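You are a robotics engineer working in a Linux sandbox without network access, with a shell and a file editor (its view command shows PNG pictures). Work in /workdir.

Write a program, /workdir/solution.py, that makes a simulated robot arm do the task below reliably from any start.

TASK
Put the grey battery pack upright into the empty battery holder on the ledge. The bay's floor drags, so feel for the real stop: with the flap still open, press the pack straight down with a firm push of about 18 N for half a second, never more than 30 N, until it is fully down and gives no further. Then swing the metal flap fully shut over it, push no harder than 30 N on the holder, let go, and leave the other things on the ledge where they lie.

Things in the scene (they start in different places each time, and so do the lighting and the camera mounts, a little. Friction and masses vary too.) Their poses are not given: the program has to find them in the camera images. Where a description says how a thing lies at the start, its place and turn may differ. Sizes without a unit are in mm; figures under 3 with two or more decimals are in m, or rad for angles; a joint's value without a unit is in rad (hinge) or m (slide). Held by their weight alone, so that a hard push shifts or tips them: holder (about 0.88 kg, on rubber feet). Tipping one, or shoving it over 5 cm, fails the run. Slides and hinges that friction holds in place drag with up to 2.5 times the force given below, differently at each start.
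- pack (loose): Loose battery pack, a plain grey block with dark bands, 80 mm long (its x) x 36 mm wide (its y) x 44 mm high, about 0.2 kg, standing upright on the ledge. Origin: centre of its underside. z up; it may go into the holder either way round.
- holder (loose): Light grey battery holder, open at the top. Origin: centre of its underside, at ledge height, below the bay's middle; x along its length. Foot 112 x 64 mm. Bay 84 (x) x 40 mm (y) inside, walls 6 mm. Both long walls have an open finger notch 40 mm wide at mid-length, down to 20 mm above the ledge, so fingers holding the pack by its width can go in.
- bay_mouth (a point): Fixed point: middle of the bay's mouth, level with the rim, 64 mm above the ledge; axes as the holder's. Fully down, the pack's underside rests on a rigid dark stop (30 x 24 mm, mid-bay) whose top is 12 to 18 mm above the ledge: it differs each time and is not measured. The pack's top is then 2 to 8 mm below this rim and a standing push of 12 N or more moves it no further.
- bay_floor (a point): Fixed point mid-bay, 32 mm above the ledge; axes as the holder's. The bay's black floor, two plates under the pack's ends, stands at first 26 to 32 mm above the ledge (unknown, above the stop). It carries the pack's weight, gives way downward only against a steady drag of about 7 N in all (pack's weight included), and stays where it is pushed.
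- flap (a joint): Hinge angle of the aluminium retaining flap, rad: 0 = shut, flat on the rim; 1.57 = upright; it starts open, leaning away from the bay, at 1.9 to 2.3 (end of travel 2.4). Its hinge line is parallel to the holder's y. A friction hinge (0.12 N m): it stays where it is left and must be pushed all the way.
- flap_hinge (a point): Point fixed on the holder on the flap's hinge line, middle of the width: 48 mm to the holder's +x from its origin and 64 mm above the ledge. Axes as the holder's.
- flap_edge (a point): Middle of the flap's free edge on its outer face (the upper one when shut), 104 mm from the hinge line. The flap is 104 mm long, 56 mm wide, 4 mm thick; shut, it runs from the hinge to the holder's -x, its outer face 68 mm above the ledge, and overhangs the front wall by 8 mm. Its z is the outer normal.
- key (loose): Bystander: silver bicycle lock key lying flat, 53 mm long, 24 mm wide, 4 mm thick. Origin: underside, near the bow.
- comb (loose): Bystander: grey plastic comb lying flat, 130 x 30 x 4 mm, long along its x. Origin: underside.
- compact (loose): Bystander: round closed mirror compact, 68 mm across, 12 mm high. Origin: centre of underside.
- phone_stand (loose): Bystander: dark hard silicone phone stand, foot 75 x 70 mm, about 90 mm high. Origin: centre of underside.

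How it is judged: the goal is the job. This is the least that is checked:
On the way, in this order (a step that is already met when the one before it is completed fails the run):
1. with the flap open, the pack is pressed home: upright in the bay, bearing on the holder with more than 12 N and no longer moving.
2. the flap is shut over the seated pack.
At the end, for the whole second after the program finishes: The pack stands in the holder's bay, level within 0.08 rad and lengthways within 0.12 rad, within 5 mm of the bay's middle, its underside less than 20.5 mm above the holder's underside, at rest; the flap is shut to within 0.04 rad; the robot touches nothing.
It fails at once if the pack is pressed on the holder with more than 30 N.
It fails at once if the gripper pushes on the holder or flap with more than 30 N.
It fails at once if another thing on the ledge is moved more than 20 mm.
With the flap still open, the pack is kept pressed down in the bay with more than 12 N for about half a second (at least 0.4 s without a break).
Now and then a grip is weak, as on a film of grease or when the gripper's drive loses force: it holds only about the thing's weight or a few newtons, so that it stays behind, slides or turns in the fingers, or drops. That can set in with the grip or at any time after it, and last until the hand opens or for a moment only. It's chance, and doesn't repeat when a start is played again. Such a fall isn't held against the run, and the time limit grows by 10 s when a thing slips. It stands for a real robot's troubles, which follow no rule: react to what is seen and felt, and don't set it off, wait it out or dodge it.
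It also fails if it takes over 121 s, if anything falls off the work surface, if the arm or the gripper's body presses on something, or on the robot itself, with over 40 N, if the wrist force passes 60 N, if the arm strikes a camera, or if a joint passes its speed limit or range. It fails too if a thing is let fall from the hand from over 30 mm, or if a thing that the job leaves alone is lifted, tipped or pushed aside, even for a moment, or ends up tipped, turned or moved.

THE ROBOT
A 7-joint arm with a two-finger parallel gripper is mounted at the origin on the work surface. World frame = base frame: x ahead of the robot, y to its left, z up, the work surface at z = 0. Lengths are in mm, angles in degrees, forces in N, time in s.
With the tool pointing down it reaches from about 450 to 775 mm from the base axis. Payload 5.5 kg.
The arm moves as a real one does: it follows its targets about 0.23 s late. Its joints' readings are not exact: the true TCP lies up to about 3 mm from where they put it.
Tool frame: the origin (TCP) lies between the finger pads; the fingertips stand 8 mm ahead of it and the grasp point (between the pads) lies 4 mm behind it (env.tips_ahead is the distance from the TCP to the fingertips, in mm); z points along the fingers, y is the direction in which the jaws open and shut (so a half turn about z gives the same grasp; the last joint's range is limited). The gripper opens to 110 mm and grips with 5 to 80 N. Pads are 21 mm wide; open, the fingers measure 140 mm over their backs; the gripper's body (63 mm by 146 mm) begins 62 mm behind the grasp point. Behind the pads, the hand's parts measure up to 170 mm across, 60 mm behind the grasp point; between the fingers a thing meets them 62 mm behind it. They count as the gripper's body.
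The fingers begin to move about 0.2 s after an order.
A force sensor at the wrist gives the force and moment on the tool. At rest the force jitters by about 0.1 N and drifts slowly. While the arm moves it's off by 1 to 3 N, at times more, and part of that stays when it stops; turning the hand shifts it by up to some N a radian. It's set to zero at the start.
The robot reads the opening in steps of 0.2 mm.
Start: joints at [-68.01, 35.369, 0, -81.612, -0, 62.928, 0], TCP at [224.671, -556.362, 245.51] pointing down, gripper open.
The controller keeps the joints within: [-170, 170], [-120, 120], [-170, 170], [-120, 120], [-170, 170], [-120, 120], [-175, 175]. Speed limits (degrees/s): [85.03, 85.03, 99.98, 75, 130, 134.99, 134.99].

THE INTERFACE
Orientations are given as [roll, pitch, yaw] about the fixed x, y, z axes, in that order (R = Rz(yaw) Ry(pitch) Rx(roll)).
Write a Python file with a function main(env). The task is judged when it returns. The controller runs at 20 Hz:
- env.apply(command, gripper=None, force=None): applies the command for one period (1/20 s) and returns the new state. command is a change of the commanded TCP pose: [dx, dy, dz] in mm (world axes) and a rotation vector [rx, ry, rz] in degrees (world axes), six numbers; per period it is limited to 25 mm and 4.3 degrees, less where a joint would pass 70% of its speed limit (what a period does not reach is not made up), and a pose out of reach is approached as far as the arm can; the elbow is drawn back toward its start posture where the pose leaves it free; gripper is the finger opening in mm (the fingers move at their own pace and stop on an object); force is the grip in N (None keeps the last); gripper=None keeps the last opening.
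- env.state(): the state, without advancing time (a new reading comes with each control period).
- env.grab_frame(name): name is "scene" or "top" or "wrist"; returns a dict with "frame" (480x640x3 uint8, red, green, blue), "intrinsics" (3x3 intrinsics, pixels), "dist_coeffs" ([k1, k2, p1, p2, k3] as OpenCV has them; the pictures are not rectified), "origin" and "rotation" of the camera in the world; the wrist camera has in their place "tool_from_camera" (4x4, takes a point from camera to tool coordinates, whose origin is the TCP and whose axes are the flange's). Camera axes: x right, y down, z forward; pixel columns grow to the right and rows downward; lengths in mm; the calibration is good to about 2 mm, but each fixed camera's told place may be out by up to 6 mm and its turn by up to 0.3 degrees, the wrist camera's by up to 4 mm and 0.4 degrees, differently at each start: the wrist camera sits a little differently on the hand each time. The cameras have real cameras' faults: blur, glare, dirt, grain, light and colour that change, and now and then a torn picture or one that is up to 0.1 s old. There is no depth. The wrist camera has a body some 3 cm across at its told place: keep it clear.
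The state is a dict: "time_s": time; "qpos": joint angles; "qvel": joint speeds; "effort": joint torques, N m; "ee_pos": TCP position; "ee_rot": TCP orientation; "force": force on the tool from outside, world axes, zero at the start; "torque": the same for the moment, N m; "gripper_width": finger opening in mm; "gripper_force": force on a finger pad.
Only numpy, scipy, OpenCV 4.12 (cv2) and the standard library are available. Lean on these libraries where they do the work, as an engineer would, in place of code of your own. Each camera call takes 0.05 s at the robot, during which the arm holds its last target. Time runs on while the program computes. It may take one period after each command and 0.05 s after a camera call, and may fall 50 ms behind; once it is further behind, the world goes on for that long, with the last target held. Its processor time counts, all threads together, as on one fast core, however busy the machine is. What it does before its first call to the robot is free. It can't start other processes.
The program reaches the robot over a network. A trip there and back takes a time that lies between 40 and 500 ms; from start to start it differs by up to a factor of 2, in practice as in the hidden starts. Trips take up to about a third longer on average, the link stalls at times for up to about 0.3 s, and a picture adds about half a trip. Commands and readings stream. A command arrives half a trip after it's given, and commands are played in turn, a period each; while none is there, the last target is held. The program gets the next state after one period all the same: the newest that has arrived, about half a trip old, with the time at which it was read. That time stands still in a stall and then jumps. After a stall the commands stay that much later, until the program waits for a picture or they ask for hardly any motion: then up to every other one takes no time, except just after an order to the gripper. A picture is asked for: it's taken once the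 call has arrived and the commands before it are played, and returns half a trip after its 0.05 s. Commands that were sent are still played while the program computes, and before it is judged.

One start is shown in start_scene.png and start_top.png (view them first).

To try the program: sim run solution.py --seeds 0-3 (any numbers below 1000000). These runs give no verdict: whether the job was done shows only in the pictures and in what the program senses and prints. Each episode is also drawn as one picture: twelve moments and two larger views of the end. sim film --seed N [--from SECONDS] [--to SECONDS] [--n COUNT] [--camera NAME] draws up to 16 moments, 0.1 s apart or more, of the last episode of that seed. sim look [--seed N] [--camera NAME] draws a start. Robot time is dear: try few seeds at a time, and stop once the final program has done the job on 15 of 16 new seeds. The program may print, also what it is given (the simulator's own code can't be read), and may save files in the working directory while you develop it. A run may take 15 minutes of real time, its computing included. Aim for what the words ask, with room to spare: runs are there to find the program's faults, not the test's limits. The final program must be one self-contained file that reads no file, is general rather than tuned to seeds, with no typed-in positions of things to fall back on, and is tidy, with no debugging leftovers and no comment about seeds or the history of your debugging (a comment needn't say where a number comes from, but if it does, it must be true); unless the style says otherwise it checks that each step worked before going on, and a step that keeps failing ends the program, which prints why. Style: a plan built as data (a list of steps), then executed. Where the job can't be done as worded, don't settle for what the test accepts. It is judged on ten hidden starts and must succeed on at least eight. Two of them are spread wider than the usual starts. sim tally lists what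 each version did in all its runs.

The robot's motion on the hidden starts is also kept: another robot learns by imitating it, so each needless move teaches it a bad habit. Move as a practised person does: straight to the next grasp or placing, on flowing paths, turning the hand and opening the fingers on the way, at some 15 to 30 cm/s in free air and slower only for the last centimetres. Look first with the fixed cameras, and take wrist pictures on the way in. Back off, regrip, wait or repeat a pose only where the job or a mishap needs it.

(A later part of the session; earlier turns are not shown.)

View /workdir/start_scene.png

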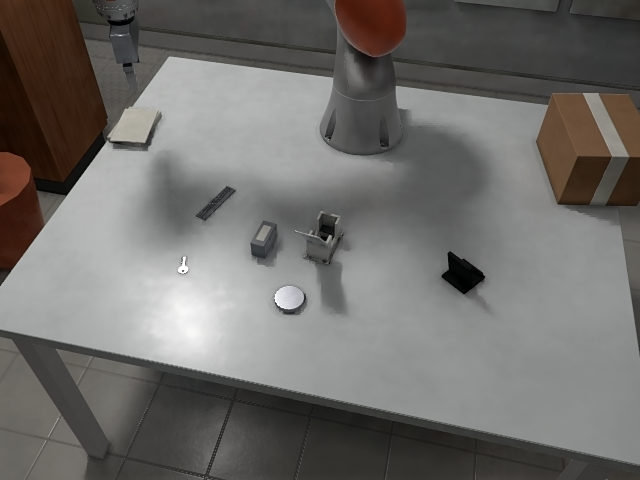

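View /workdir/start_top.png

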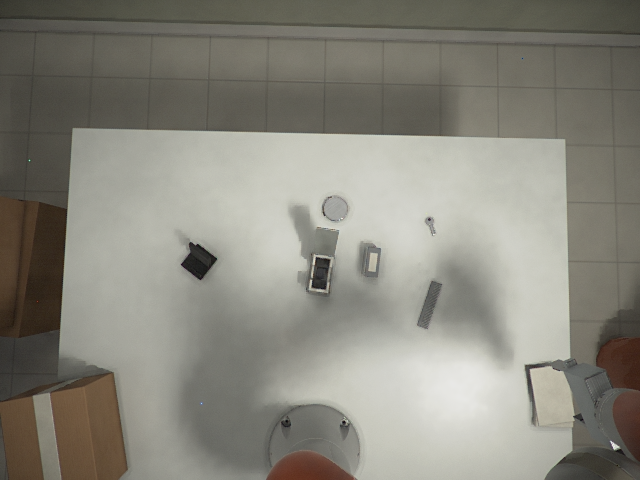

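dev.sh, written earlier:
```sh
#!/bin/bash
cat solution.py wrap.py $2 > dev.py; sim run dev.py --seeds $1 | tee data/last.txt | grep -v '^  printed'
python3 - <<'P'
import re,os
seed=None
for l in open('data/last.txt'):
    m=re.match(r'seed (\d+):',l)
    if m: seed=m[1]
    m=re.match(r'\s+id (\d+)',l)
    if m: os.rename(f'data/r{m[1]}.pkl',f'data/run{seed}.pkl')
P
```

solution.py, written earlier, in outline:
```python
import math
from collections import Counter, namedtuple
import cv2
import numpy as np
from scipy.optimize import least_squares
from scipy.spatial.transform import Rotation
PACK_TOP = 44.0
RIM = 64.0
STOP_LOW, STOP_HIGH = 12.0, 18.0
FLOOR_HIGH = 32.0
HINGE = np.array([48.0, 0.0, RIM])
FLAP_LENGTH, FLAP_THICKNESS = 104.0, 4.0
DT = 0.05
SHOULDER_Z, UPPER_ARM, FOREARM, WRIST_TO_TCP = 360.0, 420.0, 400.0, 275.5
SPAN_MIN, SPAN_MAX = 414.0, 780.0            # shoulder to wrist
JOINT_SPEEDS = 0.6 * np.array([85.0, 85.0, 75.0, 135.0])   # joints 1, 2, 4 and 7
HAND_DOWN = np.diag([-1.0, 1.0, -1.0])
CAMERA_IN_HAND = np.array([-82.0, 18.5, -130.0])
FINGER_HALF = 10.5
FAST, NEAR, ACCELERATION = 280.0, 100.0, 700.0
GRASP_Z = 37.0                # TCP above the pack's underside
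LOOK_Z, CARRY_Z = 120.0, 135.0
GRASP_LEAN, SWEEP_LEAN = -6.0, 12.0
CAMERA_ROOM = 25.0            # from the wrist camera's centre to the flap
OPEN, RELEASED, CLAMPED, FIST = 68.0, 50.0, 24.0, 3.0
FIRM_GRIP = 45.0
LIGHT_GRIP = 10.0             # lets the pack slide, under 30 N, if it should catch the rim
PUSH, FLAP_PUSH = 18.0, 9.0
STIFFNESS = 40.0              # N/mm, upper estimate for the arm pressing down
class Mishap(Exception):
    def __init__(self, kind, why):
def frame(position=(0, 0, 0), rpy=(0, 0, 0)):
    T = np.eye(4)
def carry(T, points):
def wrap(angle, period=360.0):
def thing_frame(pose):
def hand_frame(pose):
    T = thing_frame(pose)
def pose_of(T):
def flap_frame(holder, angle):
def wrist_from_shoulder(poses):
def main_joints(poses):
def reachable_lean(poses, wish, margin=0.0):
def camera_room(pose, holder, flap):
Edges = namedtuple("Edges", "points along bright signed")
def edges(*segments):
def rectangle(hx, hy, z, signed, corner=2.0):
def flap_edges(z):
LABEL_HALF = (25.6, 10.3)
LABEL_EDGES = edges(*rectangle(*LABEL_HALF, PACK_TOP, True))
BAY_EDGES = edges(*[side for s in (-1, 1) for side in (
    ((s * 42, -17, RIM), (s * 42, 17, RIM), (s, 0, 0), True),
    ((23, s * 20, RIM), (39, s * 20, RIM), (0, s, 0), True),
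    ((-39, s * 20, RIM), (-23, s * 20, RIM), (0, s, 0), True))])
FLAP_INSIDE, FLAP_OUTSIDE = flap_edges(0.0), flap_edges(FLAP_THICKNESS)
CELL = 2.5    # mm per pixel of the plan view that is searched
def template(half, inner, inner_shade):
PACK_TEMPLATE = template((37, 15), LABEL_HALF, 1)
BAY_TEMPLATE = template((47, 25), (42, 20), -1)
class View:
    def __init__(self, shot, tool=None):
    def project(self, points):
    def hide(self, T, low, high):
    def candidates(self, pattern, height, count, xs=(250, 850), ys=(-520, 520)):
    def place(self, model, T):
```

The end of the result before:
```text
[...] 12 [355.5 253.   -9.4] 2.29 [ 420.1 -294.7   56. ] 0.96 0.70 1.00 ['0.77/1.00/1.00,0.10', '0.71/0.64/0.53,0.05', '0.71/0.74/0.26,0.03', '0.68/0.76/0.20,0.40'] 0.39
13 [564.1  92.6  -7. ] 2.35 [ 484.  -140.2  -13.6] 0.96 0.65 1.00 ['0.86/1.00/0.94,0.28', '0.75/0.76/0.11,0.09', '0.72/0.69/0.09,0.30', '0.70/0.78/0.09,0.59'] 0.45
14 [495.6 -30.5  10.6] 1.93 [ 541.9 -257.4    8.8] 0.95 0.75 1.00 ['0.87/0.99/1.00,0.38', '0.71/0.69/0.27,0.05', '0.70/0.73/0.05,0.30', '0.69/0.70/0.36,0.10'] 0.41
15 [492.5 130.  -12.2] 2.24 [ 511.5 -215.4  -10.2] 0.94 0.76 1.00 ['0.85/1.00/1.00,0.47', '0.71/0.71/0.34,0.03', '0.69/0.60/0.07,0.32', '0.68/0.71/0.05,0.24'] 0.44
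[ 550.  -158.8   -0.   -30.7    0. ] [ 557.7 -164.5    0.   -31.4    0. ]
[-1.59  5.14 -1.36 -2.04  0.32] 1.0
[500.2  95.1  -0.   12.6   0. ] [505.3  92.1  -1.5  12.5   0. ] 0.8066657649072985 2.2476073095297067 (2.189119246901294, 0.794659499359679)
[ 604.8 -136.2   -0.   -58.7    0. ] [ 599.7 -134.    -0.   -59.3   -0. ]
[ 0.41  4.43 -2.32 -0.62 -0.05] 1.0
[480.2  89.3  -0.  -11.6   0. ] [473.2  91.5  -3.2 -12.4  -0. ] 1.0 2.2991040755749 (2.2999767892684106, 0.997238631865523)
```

```bash
cd /workdir; ./dev.sh 2,7
```

```text
seed 2: ran (29.38 s, 0.27 s of it while the program computed)
  peaks (forces smoothed over 0.04 s; joint_speed as a share of its limit): {'wrist_N': 28.52, 'joint_speed': 0.6}
    pack [ 0.14  0.28 -2.9  -0.34 -0.11] 1.0 holder [472.19  92.62  -3.29 -12.16  -0.  ] [-5.  -0.8 -3.3 -0.6 -0. ] 0.88 flap 2.3 2.3 1.0
    seated True underside 17.12 force [-3.7 -4.2 15.1] room 70 lean -6.0
    flap True -1.02 [ 0.4  0.  11.8] lean 12.0
    survey@0.0 approach_pack@0.5 sight_pack@3.0 take_pack@3.6 carry_pack@5.1 sight_bay@6.7 insert_pack@7.5 press_pack@9.6 release_pack@16.3 swing_flap@17.0 press_flap@20.4 withdraw@26.6 check_flap@27.2
    id 477531
seed 7: ran (8.67 s, 0.28 s of it while the program computed)
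  peaks (forces smoothed over 0.04 s; joint_speed as a share of its limit): {'wrist_N': 17.68, 'joint_speed': 0.31}
    Giving up at 'carry the pack to the holder': the pack has left the fingers
    survey@0.0 approach_pack@0.7 sight_pack@2.8 take_pack@3.6 carry_pack@5.2
    id 462898
seed 2 drawn, picture: /workdir/pics/film_25_2.png
seed 7 drawn, picture: /workdir/pics/film_25_7.png
2 run
```

View /workdir/pics/film_25_2.png

```bash
cd /workdir; cat > pl.py <<'E'
import pickle,sys,numpy as np
P=pickle.load(open(f'data/run{sys.argv[1]}.pkl','rb')); names=sys.argv[2].split(','); n=int(sys.argv[3]) if len(sys.argv)>3 else 1
np.set_printoptions(suppress=True)
for i,(nm,c,s) in enumerate(P['log']):
    if nm in names and i%n==0: print(nm[:8],'%.2f'%s['time_s'],'%.2f %.2f'%(c[2],s['ee_pos'][2]),(s['ee_pos']-c)[:2].round(1),s['force'].round(1),'%.1f %.0f'%(s['gripper_width'],s['gripper_force']))
E
python3 pl.py 7 take_pack,carry_pack | tail -32; python3 pl.py 2 insert_pack,press_pack,release_pack,swing_flap,press_flap 2
```

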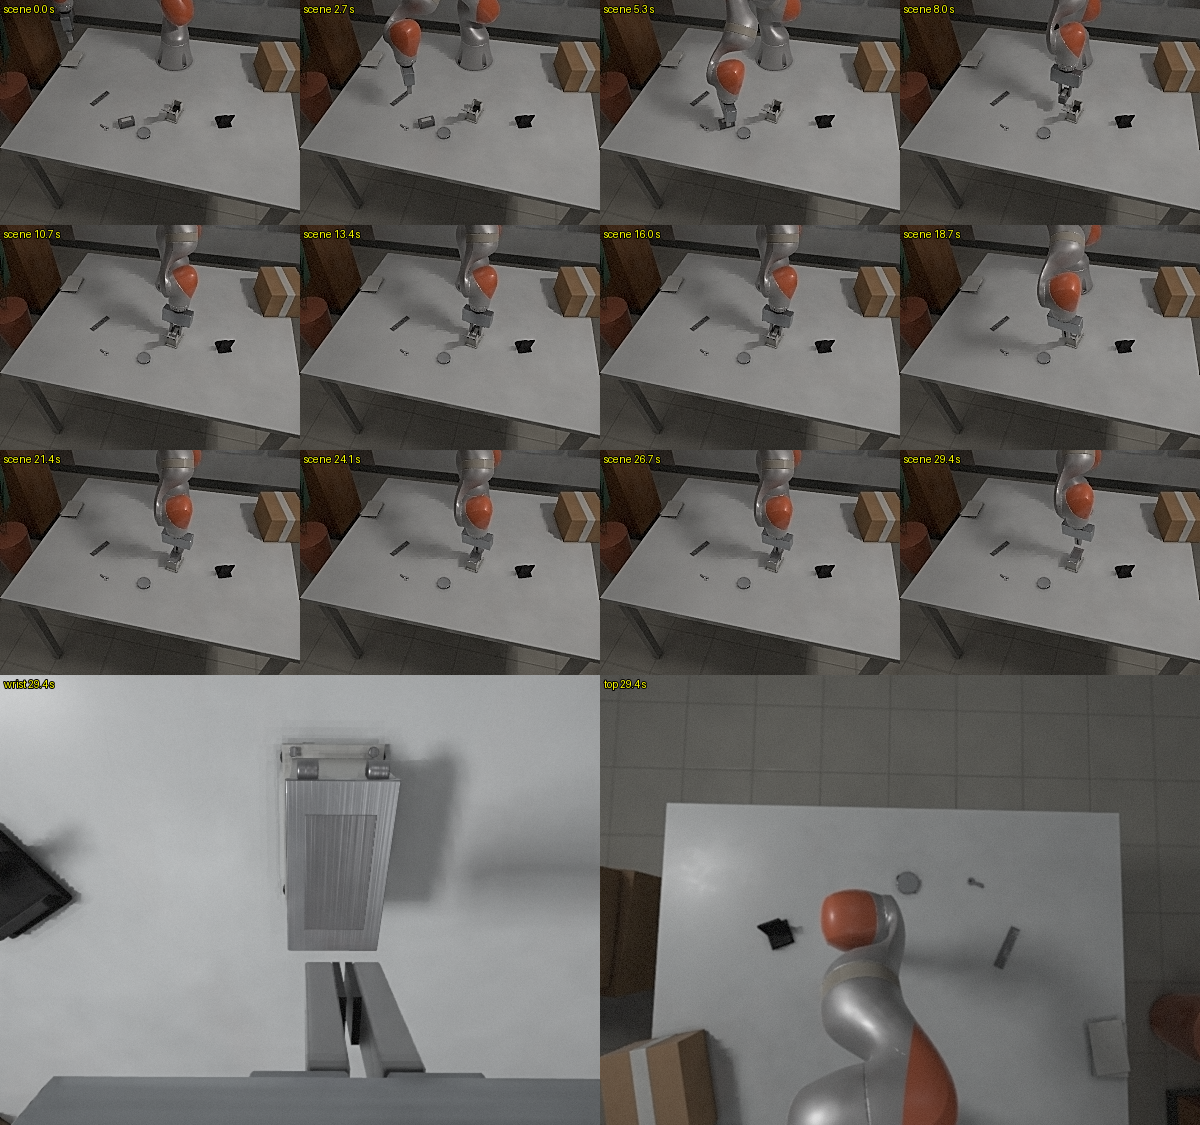

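```text
take_pac 4.62 37.00 70.79 [-0.7 -1. ] [-0.9  0.5 -0.8] 68.1 0
take_pac 4.67 37.00 64.77 [-0.5 -0.7] [-0.6  0.  -0.6] 68.1 0
take_pac 4.72 37.00 59.17 [-0.2 -0.5] [-0.   0.3  0.1] 68.1 0
take_pac 4.75 37.00 55.72 [-0.1 -0.4] [-0.3  0.6 -0.6] 68.1 0
take_pac 4.80 37.00 50.89 [-0.1 -0.2] [-0.8  0.5 -0. ] 68.1 0
take_pac 4.88 37.00 45.28 [-0.1 -0.1] [-0.7  0.1 -1.1] 68.1 0
take_pac 4.92 37.00 42.67 [-0.1 -0. ] [-0.5 -0.1 -0.5] 68.1 0
take_pac 4.96 37.00 41.36 [-0.1 -0. ] [-0.4  0.3 -0.2] 68.1 0
take_pac 5.01 37.00 39.94 [-0.1 -0. ] [-0.4  0.4 -0.1] 68.1 0
take_pac 5.06 37.00 38.98 [-0. -0.] [-0.5  0.2 -0.2] 68.1 0
take_pac 5.10 37.00 38.40 [-0.  0.] [-0.3  0.5  0.1] 66.3 0
take_pac 5.15 37.00 37.93 [-0. -0.] [-0.2 -0.  -0. ] 53.8 0
take_pac 5.21 37.00 37.59 [-0.  -0.1] [-1.1  1.5  8. ] 35.8 45
carry_pa 5.26 37.87 37.54 [ 0.1 -0. ] [-3.6  1.7 13. ] 35.8 45
carry_pa 5.30 40.44 37.54 [ 0.1 -0. ] [-4.2  1.7 15.1] 35.8 45
carry_pa 5.35 44.73 37.53 [ 0.1 -0.1] [-4.6  1.9 16.9] 35.8 45
carry_pa 5.40 50.74 37.55 [ 0.1 -0.1] [-4.8  2.1 18.2] 35.8 45
carry_pa 5.47 58.47 37.25 [ 0.1 -0.1] [0.  0.2 1.5] 35.8 15
carry_pa 5.53 67.91 37.14 [ 0.1 -0. ] [-0.   0.2  1.5] 35.8 14
carry_pa 5.56 79.08 37.09 [ 0.1 -0. ] [-0.1  0.2  1.3] 35.8 14
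carry_pa 5.61 91.50 37.13 [ 0.4 -0.7] [-0.1  0.2  1.3] 35.8 14
carry_pa 5.67 102.31 37.12 [ 1.5 -3.2] [ 0.1  0.3 -0.5] 35.8 14
carry_pa 5.72 110.80 37.33 [ 3.3 -7.2] [-0.3  0.4 -1.8] 35.8 14
carry_pa 5.78 117.33 38.07 [  5.9 -13. ] [-0.6  0.5 -1.8] 35.8 14
carry_pa 5.83 122.12 39.74 [  9.3 -20.5] [-1.  0. -2.] 35.8 14
carry_pa 5.87 125.12 41.97 [ 13.8 -30.3] [-0.6  0.3 -2.1] 35.8 14
carry_pa 5.92 126.11 45.79 [ 19.  -41.9] [-0.8 -0.1 -3. ] 35.8 14
carry_pa 5.97 126.44 51.09 [ 24.8 -54.4] [-0.7 -0.1 -3.2] 35.2 14
carry_pa 6.01 126.77 56.67 [ 30.6 -66.8] [-0.1  0.3 -1. ] 28.9 0
carry_pa 6.06 127.02 64.67 [ 34.9 -76.2] [-0.3  0.2 -2. ] 25.8 0
carry_pa 6.12 127.18 76.86 [ 37.6 -81.7] [-0.3 -0.7 -1.1] 24.4 0
carry_pa 6.17 127.26 86.18 [ 38.4 -83.3] [ 0.2 -0.4  0.2] 24.2 0
insert_p 7.53 134.92 134.95 [ 0.1 -1.1] [ 0.1  0.2 -1.4] 35.8 45
insert_p 7.59 134.33 134.95 [-0.9 -7.8] [-0.   0.2 -1.3] 35.8 45
insert_p 7.72 133.13 134.97 [ -2.8 -21.1] [-0.   0.2 -1.6] 36.1 10
insert_p 7.83 131.44 134.92 [ -5.3 -39.8] [-0.2 -0.7 -1.6] 36.1 10
insert_p 7.89 129.91 134.81 [ -7.4 -55.6] [-0.4 -1.2 -1.3] 36.1 10
insert_p 8.03 124.38 134.13 [ -7.4 -56.5] [-0.5 -1.  -1. ] 36.1 10
insert_p 8.13 114.02 133.19 [ -6.1 -47.5] [-0.2 -0.7 -0.9] 36.1 10
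insert_p 8.18 105.30 132.61 [ -5.2 -41.1] [-0.1 -1.2 -0.7] 36.1 10
insert_p 8.34 100.28 129.60 [ -2.2 -19.2] [ 0.2  1.4 -0.2] 36.1 10
insert_p 8.43 95.35 124.93 [ -1.1 -10.1] [ 0.7  0.9 -1. ] 36.1 10
insert_p 8.53 90.41 117.70 [-0.4 -4.7] [ 0.8  1.2 -1.3] 36.1 10
insert_p 8.60 85.47 112.68 [-0.3 -2.7] [ 0.5  0.5 -2.3] 36.1 10
insert_p 8.71 80.54 105.63 [-0.1 -1.1] [ 0.3  0.3 -2.2] 36.1 10
insert_p 8.82 75.60 98.99 [-0.1 -0.4] [-0.2 -0.6 -1.3] 36.1 10
insert_p 8.93 70.93 93.33 [-0.1 -0.3] [-0.6 -1.8 -1.2] 36.1 10
insert_p 9.02 68.85 89.07 [-0.1 -0.2] [-1.1 -2.7 -0.8] 36.1 10
insert_p 9.11 66.87 84.49 [-0.1 -0.2] [-0.7 -2.7 -0.8] 36.1 10
insert_p 9.23 64.90 78.31 [-0.1 -0.2] [-0.3 -2.3 -1.3] 35.8 45
insert_p 9.32 62.92 74.70 [-0.1 -0.2] [-0.6 -2.8 -1.1] 35.8 45
insert_p 9.43 60.95 70.91 [-0.2 -0.2] [-0.1 -2.2 -0.6] 35.8 45
insert_p 9.49 58.97 69.36 [-0.2 -0.2] [-0.5 -2.9 -1. ] 35.8 45
insert_p 9.62 57.50 66.54 [-0.1 -0.2] [-2.5 -3.2  6.5] 35.8 45
press_pa 9.72 57.50 64.49 [-0.1 -0.2] [-2.1 -3.2  7. ] 35.8 45
press_pa 9.81 57.50 62.66 [-0.1 -0.2] [-2.4 -3.3  6.4] 35.8 45
press_pa 9.93 57.50 60.45 [-0.2 -0.3] [-2.5 -3.5  6.3] 35.8 45
press_pa 10.02 57.50 59.34 [-0.1 -0.2] [-2.5 -3.1  6.4] 35.8 45
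press_pa 10.11 57.50 58.42 [-0.1 -0.3] [-2.2 -3.3  6. ] 35.8 45
press_pa 10.23 57.50 57.87 [-0.1 -0.3] [-2.4 -3.4  6.1] 35.8 45
press_pa 10.33 57.50 57.67 [-0.2 -0.3] [-2.2 -3.2  5.9] 35.8 45
press_pa 10.43 57.50 57.63 [-0.1 -0.3] [-2.3 -3.2  6.1] 35.8 45
press_pa 10.53 57.50 57.58 [-0.1 -0.2] [-2.3 -3.2  5.8] 35.8 45
press_pa 10.63 57.50 57.55 [-0.1 -0.3] [-2.4 -3.1  5.7] 35.8 45
press_pa 10.73 57.20 57.55 [-0.1 -0.2] [-2.4 -2.7  5.8] 35.8 45
press_pa 10.82 57.04 57.53 [-0.1 -0.2] [-2.3 -2.5  5.7] 35.8 45
press_pa 10.93 57.00 57.52 [-0.1 -0.2] [-2.4 -2.5  5.8] 35.8 45
press_pa 11.03 57.00 57.44 [-0.1 -0.2] [-2.3 -2.5  6. ] 35.8 45
press_pa 11.13 56.86 57.29 [-0.1 -0.2] [-2.3 -2.7  5.9] 35.8 45
press_pa 11.22 56.75 57.17 [-0.2 -0.3] [-2.2 -3.3  6.1] 35.8 45
press_pa 11.31 56.66 57.12 [-0.1 -0.3] [-2.3 -3.3  6.1] 35.8 45
press_pa 11.43 56.59 57.04 [-0.1 -0.3] [-2.3 -3.2  6. ] 35.8 45
press_pa 11.53 56.50 56.95 [-0.1 -0.3] [-2.3 -3.2  6. ] 35.8 45
press_pa 11.63 56.40 56.82 [-0.1 -0.3] [-2.3 -3.2  6. ] 35.8 45
press_pa 11.73 56.29 56.74 [-0.1 -0.2] [-2.2 -3.4  6.1] 35.8 45
press_pa 11.78 56.23 56.74 [-0.1 -0.2] [-2.2 -3.3  6.1] 35.8 45
press_pa 11.94 56.14 56.56 [-0.1 -0.3] [-2.1 -3.5  6.1] 35.8 45
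press_pa 12.03 56.04 56.48 [-0.1 -0.3] [-2.2 -3.4  6.1] 35.8 45
press_pa 12.11 55.94 56.41 [-0.1 -0.3] [-2.2 -3.4  6. ] 35.8 45
press_pa 12.22 55.83 56.29 [-0.1 -0.3] [-2.  -3.6  6. ] 35.8 45
press_pa 12.33 55.75 56.18 [-0.1 -0.3] [-2.  -3.5  5.9] 35.8 45
press_pa 12.40 55.66 56.12 [-0.2 -0.3] [-2.1 -3.5  6.1] 35.8 45
press_pa 12.47 55.62 56.07 [-0.1 -0.3] [-2.2 -3.6  6.1] 35.8 45
press_pa 12.58 55.51 55.97 [-0.1 -0.3] [-2.1 -3.7  6. ] 35.8 45
press_pa 12.73 55.36 55.83 [-0.1 -0.3] [-2.1 -3.7  6. ] 35.8 45
press_pa 12.84 55.26 55.74 [-0.1 -0.3] [-2.  -3.5  6.1] 35.8 45
press_pa 12.88 55.22 55.72 [-0.1 -0.3] [-2.2 -3.6  6.1] 35.8 45
press_pa 13.03 55.21 55.58 [-0.1 -0.3] [-2.1 -3.7  6. ] 35.8 45
press_pa 13.09 55.03 55.54 [-0.1 -0.3] [-2.2 -3.6  6.2] 35.8 45
press_pa 13.22 54.97 55.40 [-0.1 -0.3] [-2.2 -3.7  6.1] 35.8 45
press_pa 13.31 54.82 55.33 [-0.1 -0.3] [-2.2 -3.7  6. ] 35.8 45
press_pa 13.42 54.82 55.24 [-0.1 -0.3] [-2.3 -3.8  6.1] 35.8 45
press_pa 13.53 54.68 55.17 [-0.1 -0.3] [-2.2 -3.7  6. ] 35.8 45
press_pa 13.60 54.63 55.10 [-0.1 -0.3] [-2.3 -3.9  6.2] 35.8 45
press_pa 13.73 54.51 54.96 [-0.1 -0.3] [-2.1 -3.7  6.2] 35.8 45
press_pa 13.83 54.38 54.86 [-0.1 -0.3] [-2.1 -3.8  6.2] 35.8 45
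press_pa 13.93 54.33 54.76 [-0.1 -0.3] [-2.  -3.7  6.1] 35.8 45
press_pa 14.03 54.21 54.68 [-0.1 -0.3] [-2.1 -3.9  5.9] 35.8 45
press_pa 14.13 54.13 54.57 [-0.1 -0.3] [-2.  -3.8  6. ] 35.8 45
press_pa 14.23 54.07 54.49 [-0.1 -0.3] [-2.1 -3.8  6.1] 35.8 45
press_pa 14.33 53.94 54.39 [-0.1 -0.3] [-2.1 -3.6  6.1] 35.8 45
press_pa 14.43 53.83 54.31 [-0.1 -0.3] [-2.  -3.8  6.1] 35.8 45
press_pa 14.53 53.78 54.21 [-0.1 -0.3] [-2.3 -3.7  6.5] 35.8 45
press_pa 14.63 53.69 54.18 [-0.1 -0.3] [-3.4 -3.9 11.3] 35.6 45
press_pa 14.72 53.69 54.10 [-0.1 -0.3] [-4.4 -4.1 15.6] 35.6 45
press_pa 14.83 53.69 54.11 [-0.1 -0.3] [-5.6 -4.2 19.8] 35.6 45
press_pa 14.92 53.69 54.07 [-0.1 -0.3] [-6.5 -4.3 23.1] 35.6 45
press_pa 15.00 53.69 54.06 [-0.  -0.3] [-6.9 -4.3 25.2] 35.6 45
press_pa 15.12 53.69 54.03 [-0.  -0.3] [-7.4 -4.4 26.5] 35.6 45
press_pa 15.22 53.69 54.04 [-0.  -0.3] [-7.5 -4.4 27. ] 35.6 45
press_pa 15.32 53.95 54.05 [-0.  -0.3] [-7.5 -4.4 27.2] 35.6 45
press_pa 15.42 53.95 54.06 [-0.  -0.3] [-7.3 -4.6 27. ] 35.6 45
press_pa 15.53 53.95 54.03 [-0.  -0.3] [-7.4 -4.6 27. ] 35.6 45
press_pa 15.62 53.95 54.05 [-0.  -0.3] [-6.8 -4.5 24.6] 35.6 45
press_pa 15.70 53.95 54.08 [-0.  -0.3] [-5.7 -4.2 20.2] 35.6 45
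press_pa 15.81 53.95 54.08 [-0.1 -0.3] [-4.6 -4.2 16.6] 35.6 45
press_pa 15.88 53.95 54.12 [-0.  -0.3] [-4.2 -4.1 15.3] 35.6 45
press_pa 16.02 53.95 54.11 [-0.1 -0.3] [-3.8 -4.2 14.5] 35.6 45
press_pa 16.13 53.95 54.11 [-0.1 -0.3] [-3.7 -4.1 14. ] 35.6 45
press_pa 16.22 53.95 54.11 [-0.  -0.3] [-3.7 -4.1 13.9] 35.6 45
press_pa 16.29 53.95 54.13 [-0.  -0.3] [-3.7 -4.1 13.8] 35.6 45
release_ 16.43 53.95 54.10 [-0.1 -0.3] [-3.6 -4.3 13.8] 35.6 45
release_ 16.52 53.95 54.13 [-0.  -0.3] [-3.6 -4.2 13.7] 35.6 45
release_ 16.63 53.95 54.12 [-0.  -0.3] [-3.7 -4.1 13.8] 35.6 45
release_ 16.73 53.95 54.11 [-0.1 -0.3] [-3.6 -4.2 13.6] 35.6 45
release_ 16.79 53.95 54.11 [-0.  -0.3] [-3.5 -4.2 13.6] 35.6 45
release_ 16.79 53.95 54.11 [-0.  -0.3] [-3.5 -4.2 13.6] 35.6 45
swing_fl 17.00 54.84 53.97 [ 0. -0.] [0.1 0.1 0.1] 49.7 0
swing_fl 17.13 61.79 53.94 [-0. -0.] [0.1 0.2 0.1] 50.0 0
swing_fl 17.19 75.72 53.96 [-0. -0.] [0.  0.2 0.2] 50.0 0
swing_fl 17.30 95.51 53.96 [-3.3  0.7] [-0.   0.2  0.1] 50.0 0
swing_fl 17.42 112.71 54.92 [-15.3   3.1] [ 0.   0.4 -0.7] 50.0 0
swing_fl 17.51 125.72 58.51 [-30.8   6.4] [ 0.1  0.1 -1.8] 50.0 0
swing_fl 17.62 138.08 68.25 [-45.3   9.4] [-0.2 -0.  -0.3] 50.0 0
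swing_fl 17.72 149.90 82.16 [-56.9  12. ] [-1.7  0.1 -0.9] 50.0 0
swing_fl 17.82 159.89 98.57 [-62.7  13.3] [-0.6  0.9  0.5] 50.0 0
swing_fl 17.93 165.58 113.88 [-64.7  13.7] [-0.9 -0.3  0.2] 24.0 0
swing_fl 18.03 167.54 127.09 [-66.3  14.1] [-0.8 -0.9  1.3] 5.6 0
swing_fl 18.12 167.55 137.48 [-69.7  14.9] [0.8 0.8 0.3] 3.4 0
swing_fl 18.23 167.03 149.45 [-68.7  14.7] [ 1.2 -0.   0.4] 3.1 0
swing_fl 18.32 160.73 157.14 [-64.8  14. ] [1.2 0.4 1.2] 2.9 0
swing_fl 18.43 149.31 162.76 [-50.3  11. ] [0.1 0.6 1.5] 2.9 0
swing_fl 18.51 140.40 165.10 [-36.6   8.1] [ 0.8  1.4 -0.5] 2.9 0
swing_fl 18.62 131.54 165.87 [-19.7   4.6] [ 0.3 -0.2  0.9] 2.9 0
swing_fl 18.73 123.74 162.36 [-6.4  1.7] [2.3 0.3 1.1] 2.9 0
swing_fl 18.83 124.43 154.69 [ 3.3 -0.5] [ 1.8  0.3 -0.1] 2.9 0
swing_fl 18.91 130.88 148.57 [10.9 -2.2] [ 1.3  0.2 -0.4] 2.9 0
swing_fl 18.97 138.05 143.53 [19.3 -3.9] [ 0.5  0.7 -0.3] 2.9 0
swing_fl 18.97 146.72 143.53 [32.1 -6.6] [ 0.5  0.7 -0.3] 2.9 0
swing_fl 19.21 153.37 128.21 [43.1 -9. ] [-0.1  0.3 -0.6] 2.9 0
swing_fl 19.34 157.72 127.88 [ 54.9 -11.5] [ 0.4  0.  -0.6] 2.9 0
swing_fl 19.43 159.44 129.75 [ 67.4 -14.1] [ 0.6  0.1 -1.6] 2.9 0
swing_fl 19.53 158.33 135.15 [ 76.5 -16. ] [ 4.5 -0.7 -1.2] 2.9 2
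swing_fl 19.62 154.42 141.30 [ 83.  -17.2] [ 4.4 -1.1 -1.2] 2.9 2
swing_fl 19.71 147.81 146.88 [ 87.4 -18.1] [ 3.5 -1.  -0.1] 2.9 2
swing_fl 19.83 138.71 153.57 [ 83.4 -17.2] [ 3.1 -1.1 -0.4] 2.9 1
swing_fl 19.90 127.40 155.87 [ 84.7 -17.4] [ 1.9 -0.1 -0.1] 2.9 2
swing_fl 20.03 114.24 157.30 [ 73.6 -15. ] [ 2.9 -0.9  4.6] 2.9 2
swing_fl 20.12 99.74 155.77 [ 67.3 -13.7] [ 3.1 -0.4  4.2] 2.9 2
swing_fl 20.19 88.68 152.76 [ 59.2 -12. ] [ 2.5 -0.2  4.9] 2.9 2
swing_fl 20.32 83.29 144.51 [43.  -8.6] [ 1.6 -0.6  4.8] 2.9 2
swing_fl 20.43 80.51 134.36 [30.3 -5.9] [-0.1 -0.3  4.8] 2.9 2
press_fl 20.53 80.51 121.81 [19.2 -3.7] [-0.6  0.4  3.8] 2.9 2
press_fl 20.63 80.51 109.16 [11.4 -2.2] [-1.8  1.9  3.9] 2.9 2
press_fl 20.72 80.51 99.70 [ 6.9 -1.3] [0.2 0.7 2. ] 2.9 1
press_fl 20.81 80.51 91.72 [ 3.9 -0.7] [2.3 0.  1.1] 2.9 1
press_fl 20.92 80.51 85.74 [ 2.  -0.3] [ 4.1 -0.4  2.8] 2.9 2
press_fl 21.02 80.51 82.77 [ 1.  -0.2] [3.5 0.3 3.3] 2.9 2
press_fl 21.14 80.51 81.45 [ 0.6 -0.1] [ 3.3 -0.2  3.1] 2.9 2
press_fl 21.21 80.51 81.07 [ 0.5 -0. ] [ 3.3 -0.2  3.3] 2.9 2
press_fl 21.32 80.51 80.78 [ 0.4 -0. ] [ 3.6 -0.2  3.2] 2.9 2
press_fl 21.43 80.51 80.71 [ 0.4 -0. ] [ 3.5 -0.2  3.3] 2.9 2
press_fl 21.53 80.51 80.66 [ 0.4 -0. ] [ 3.5 -0.3  3.2] 2.9 2
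press_fl 21.63 80.51 80.64 [ 0.4 -0. ] [ 3.4 -0.3  3.3] 2.9 2
press_fl 21.73 80.21 80.64 [ 0.3 -0.1] [ 3.4 -0.3  3.2] 2.9 2
press_fl 21.81 80.02 80.64 [ 0.3 -0. ] [ 3.3 -0.2  3.2] 2.9 2
press_fl 21.93 80.02 80.61 [ 0.4 -0. ] [ 3.4 -0.4  3.3] 2.9 2
press_fl 22.03 79.95 80.51 [ 0.3 -0.1] [ 3.4 -0.4  3.4] 2.9 2
press_fl 22.12 79.85 80.37 [ 0.3 -0. ] [ 3.4 -0.4  3.3] 2.9 2
press_fl 22.23 79.71 80.23 [ 0.3 -0. ] [ 3.3 -0.3  3.3] 2.9 2
press_fl 22.33 79.59 80.18 [ 0.3 -0. ] [ 3.2 -0.3  3.3] 2.9 2
press_fl 22.39 79.53 80.14 [ 0.3 -0. ] [ 3.2 -0.3  3.4] 2.9 2
press_fl 22.53 79.45 80.01 [0.3 0. ] [ 3.  -0.4  3.3] 2.9 2
press_fl 22.62 79.35 79.89 [ 0.3 -0. ] [ 2.9 -0.4  3.4] 2.9 2
press_fl 22.73 79.23 79.76 [ 0.3 -0. ] [ 2.8 -0.2  3.4] 2.9 2
press_fl 22.77 79.15 79.73 [ 0.3 -0. ] [ 2.7 -0.4  3.5] 2.9 2
press_fl 22.91 79.02 79.63 [ 0.3 -0. ] [ 2.5 -0.3  3.3] 2.9 2
press_fl 23.02 78.95 79.51 [ 0.3 -0. ] [ 2.6 -0.2  3.5] 2.9 2
press_fl 23.12 78.82 79.37 [ 0.3 -0. ] [ 2.4 -0.2  3.7] 2.9 2
press_fl 23.23 78.75 79.28 [ 0.3 -0. ] [ 2.5 -0.2  3.6] 2.9 2
press_fl 23.32 78.64 79.19 [ 0.3 -0. ] [ 2.4 -0.2  3.5] 2.9 2
press_fl 23.43 78.55 79.09 [ 0.3 -0. ] [ 2.4 -0.2  3.5] 2.9 2
press_fl 23.52 78.45 78.99 [ 0.2 -0. ] [ 2.1 -0.3  3.7] 2.9 2
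press_fl 23.62 78.35 78.90 [ 0.2 -0. ] [ 2.2 -0.2  3.6] 2.9 2
press_fl 23.73 78.24 78.79 [ 0.2 -0. ] [ 2.2 -0.1  3.7] 2.9 2
press_fl 23.82 78.14 78.69 [ 0.2 -0. ] [ 2.  -0.2  3.7] 2.9 2
press_fl 23.93 78.03 78.60 [ 0.2 -0. ] [ 1.9 -0.2  3.6] 2.9 2
press_fl 24.02 77.96 78.50 [ 0.2 -0. ] [ 2.  -0.2  3.7] 2.9 2
press_fl 24.12 77.85 78.43 [ 0.2 -0. ] [ 2.1 -0.1  3.8] 2.9 2
press_fl 24.23 77.75 78.32 [ 0.2 -0. ] [ 1.9 -0.1  3.8] 2.9 2
press_fl 24.33 77.68 78.20 [ 0.2 -0. ] [ 1.8 -0.1  3.7] 2.9 2
press_fl 24.40 77.54 78.11 [ 0.2 -0. ] [ 1.8 -0.2  3.7] 2.9 2
press_fl 24.52 77.48 78.01 [ 0.2 -0. ] [ 1.7 -0.1  3.7] 2.9 2
press_fl 24.62 77.37 77.91 [0.2 0. ] [ 1.8 -0.   3.8] 2.9 2
press_fl 24.72 77.23 77.80 [ 0.2 -0. ] [ 1.7 -0.1  3.6] 2.9 2
press_fl 24.82 77.11 77.71 [0.2 0. ] [ 1.6 -0.1  3.9] 2.9 2
press_fl 24.93 77.05 77.62 [ 0.2 -0. ] [ 1.5 -0.   3.7] 2.9 2
press_fl 25.02 76.95 77.50 [ 0.2 -0. ] [1.5 0.  3.8] 2.9 2
press_fl 25.06 76.82 77.43 [ 0.1 -0. ] [ 1.5 -0.1  3.8] 2.9 2
press_fl 25.23 76.75 77.30 [ 0.2 -0. ] [1.4 0.1 4.1] 2.9 2
press_fl 25.34 76.65 77.22 [ 0.2 -0. ] [ 1.3 -0.2  5.8] 2.9 3
press_fl 25.43 76.62 77.17 [ 0.2 -0. ] [ 1.1 -0.2  7.3] 2.9 4
press_fl 25.52 76.62 77.11 [0.2 0. ] [ 0.8 -0.2  9.5] 2.9 5
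press_fl 25.63 76.62 77.03 [0.2 0. ] [ 0.6 -0.3 11.8] 2.9 6
press_fl 25.72 76.62 76.96 [ 0.2 -0. ] [ 0.4 -0.4 13.2] 2.9 6
press_fl 25.83 76.62 76.93 [0.2 0. ] [ 0.2 -0.4 14.1] 2.9 7
press_fl 25.90 76.62 76.93 [0.2 0. ] [ 0.2 -0.5 14.3] 2.9 7
press_fl 26.02 76.76 76.96 [0.2 0. ] [ 0.1 -0.4 14.4] 2.9 7
press_fl 26.11 76.76 76.93 [0.2 0. ] [ 0.1 -0.4 14.7] 2.9 7
press_fl 26.23 76.76 76.93 [ 0.2 -0. ] [ 0.1 -0.4 14.7] 2.9 7
press_fl 26.33 76.76 76.95 [0.2 0. ] [ 0.1 -0.2 14. ] 2.9 7
press_fl 26.37 76.76 76.95 [0.2 0. ] [ 0.2 -0.3 13.3] 2.9 7
press_fl 26.52 76.76 77.00 [0.2 0. ] [ 0.4 -0.1 12.1] 2.9 6
press_fl 26.62 76.76 76.99 [0.2 0. ] [ 0.4  0.  11.8] 2.9 6
```

```bash
cd /workdir; python3 pl.py 2 sight_bay; cat > t2.py <<'E'
from solution import *
import pickle,sys
np.set_printoptions(suppress=True)
P=pickle.load(open(f'data/run{sys.argv[1]}.pkl','rb'))
for nm,cam,f,s,j in P['pics']:
    print(nm,cam,s['time_s'],s['ee_pos'].round(2),s['qvel'].round(1))
    if nm=='sight_bay':
        view=View(f,frame(s['ee_pos'],s['ee_rot'])); e=pose_of(view.tool@j['held'])
        pack,seen=view.fit(LABEL_EDGES, view.search(LABEL_EDGES, e, 12, [0]), e[2], 6.0, 6.0)
        view.hide(thing_frame(pack), (-42, -20, 0), (42, 20, PACK_TOP)); view.hide(view.tool, (-13, -36, -70), (13, 36, 10))
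        h,r=view.fit(BAY_EDGES, view.search(BAY_EDGES, j['holder'], 16, range(-6, 7, 2)), 0.0, 6.0)
        im=cv2.resize(f['frame'][...,::-1],None,fx=3,fy=3,interpolation=cv2.INTER_CUBIC)
        for M,T in ((LABEL_EDGES,thing_frame(pack)),(edges(*rectangle(40,18,44,0)),thing_frame(pack)),(BAY_EDGES,thing_frame(h)),(edges(*rectangle(48,26,64,0)),thing_frame(h)),(FLAP_INSIDE,flap_frame(h,view.flap_angle(h,OPEN_ANGLES)[0]))):
            for p in view.place(M,T)[0]: cv2.circle(im,tuple(np.round(p*3+1).astype(int)),1,(0,0,255),-1)
        cv2.imwrite('m.png',im[300:,300:1500])
E
python3 t2.py 2
```

View /workdir/m.png

```text
sight_ba 6.78 135.00 131.60 [ 46.6 -51.2] [ 0.5  1.5 -1.9] 35.8 45
sight_ba 6.83 135.00 132.20 [ 39.  -42.7] [ 1.3  1.  -0.9] 35.8 45
sight_ba 6.88 135.00 132.71 [ 31.9 -34.7] [0.1 0.4 0.5] 35.8 45
sight_ba 6.92 135.00 133.20 [ 25.4 -27.4] [-0.2  0.6  0.2] 35.8 45
sight_ba 6.97 135.00 133.61 [ 19.6 -21.1] [-1.3  0.3 -1.9] 35.8 45
sight_ba 7.03 135.00 133.95 [ 14.6 -15.6] [-0.5  1.9 -1.6] 35.8 45
sight_ba 7.04 135.00 134.08 [ 13.2 -14. ] [-0.8  2.  -1.4] 35.8 45
sight_ba 7.09 135.00 134.34 [  9.4 -10. ] [-0.8  1.1 -1.3] 35.8 45
survey top 0.275 [ 224.67 -556.35  245.5 ] [-0.1  0.1 -0.1  0.   0.1  0.1  0.1]
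sight_pack wrist 3.5833 [ 603.5  -137.57  120.42] [ 1.9  1.1 -1.   1.2  0.7  0.3  0.4]
sight_bay wrist 7.4833 [463.47  24.4  134.94] [ 0.2 -0.4  0.  -0.7 -0.1 -0.3 -0.7]
end wrist 27.5833 [446.75  97.7  128.1 ] [-0.1 -5.7 -0.1  0.6  0.1  6.   0.4]
end scene 27.9917 [446.51  97.62 134.75] [ 0.  -0.2  0.1  0.1  0.   0.3 -0.1]
```

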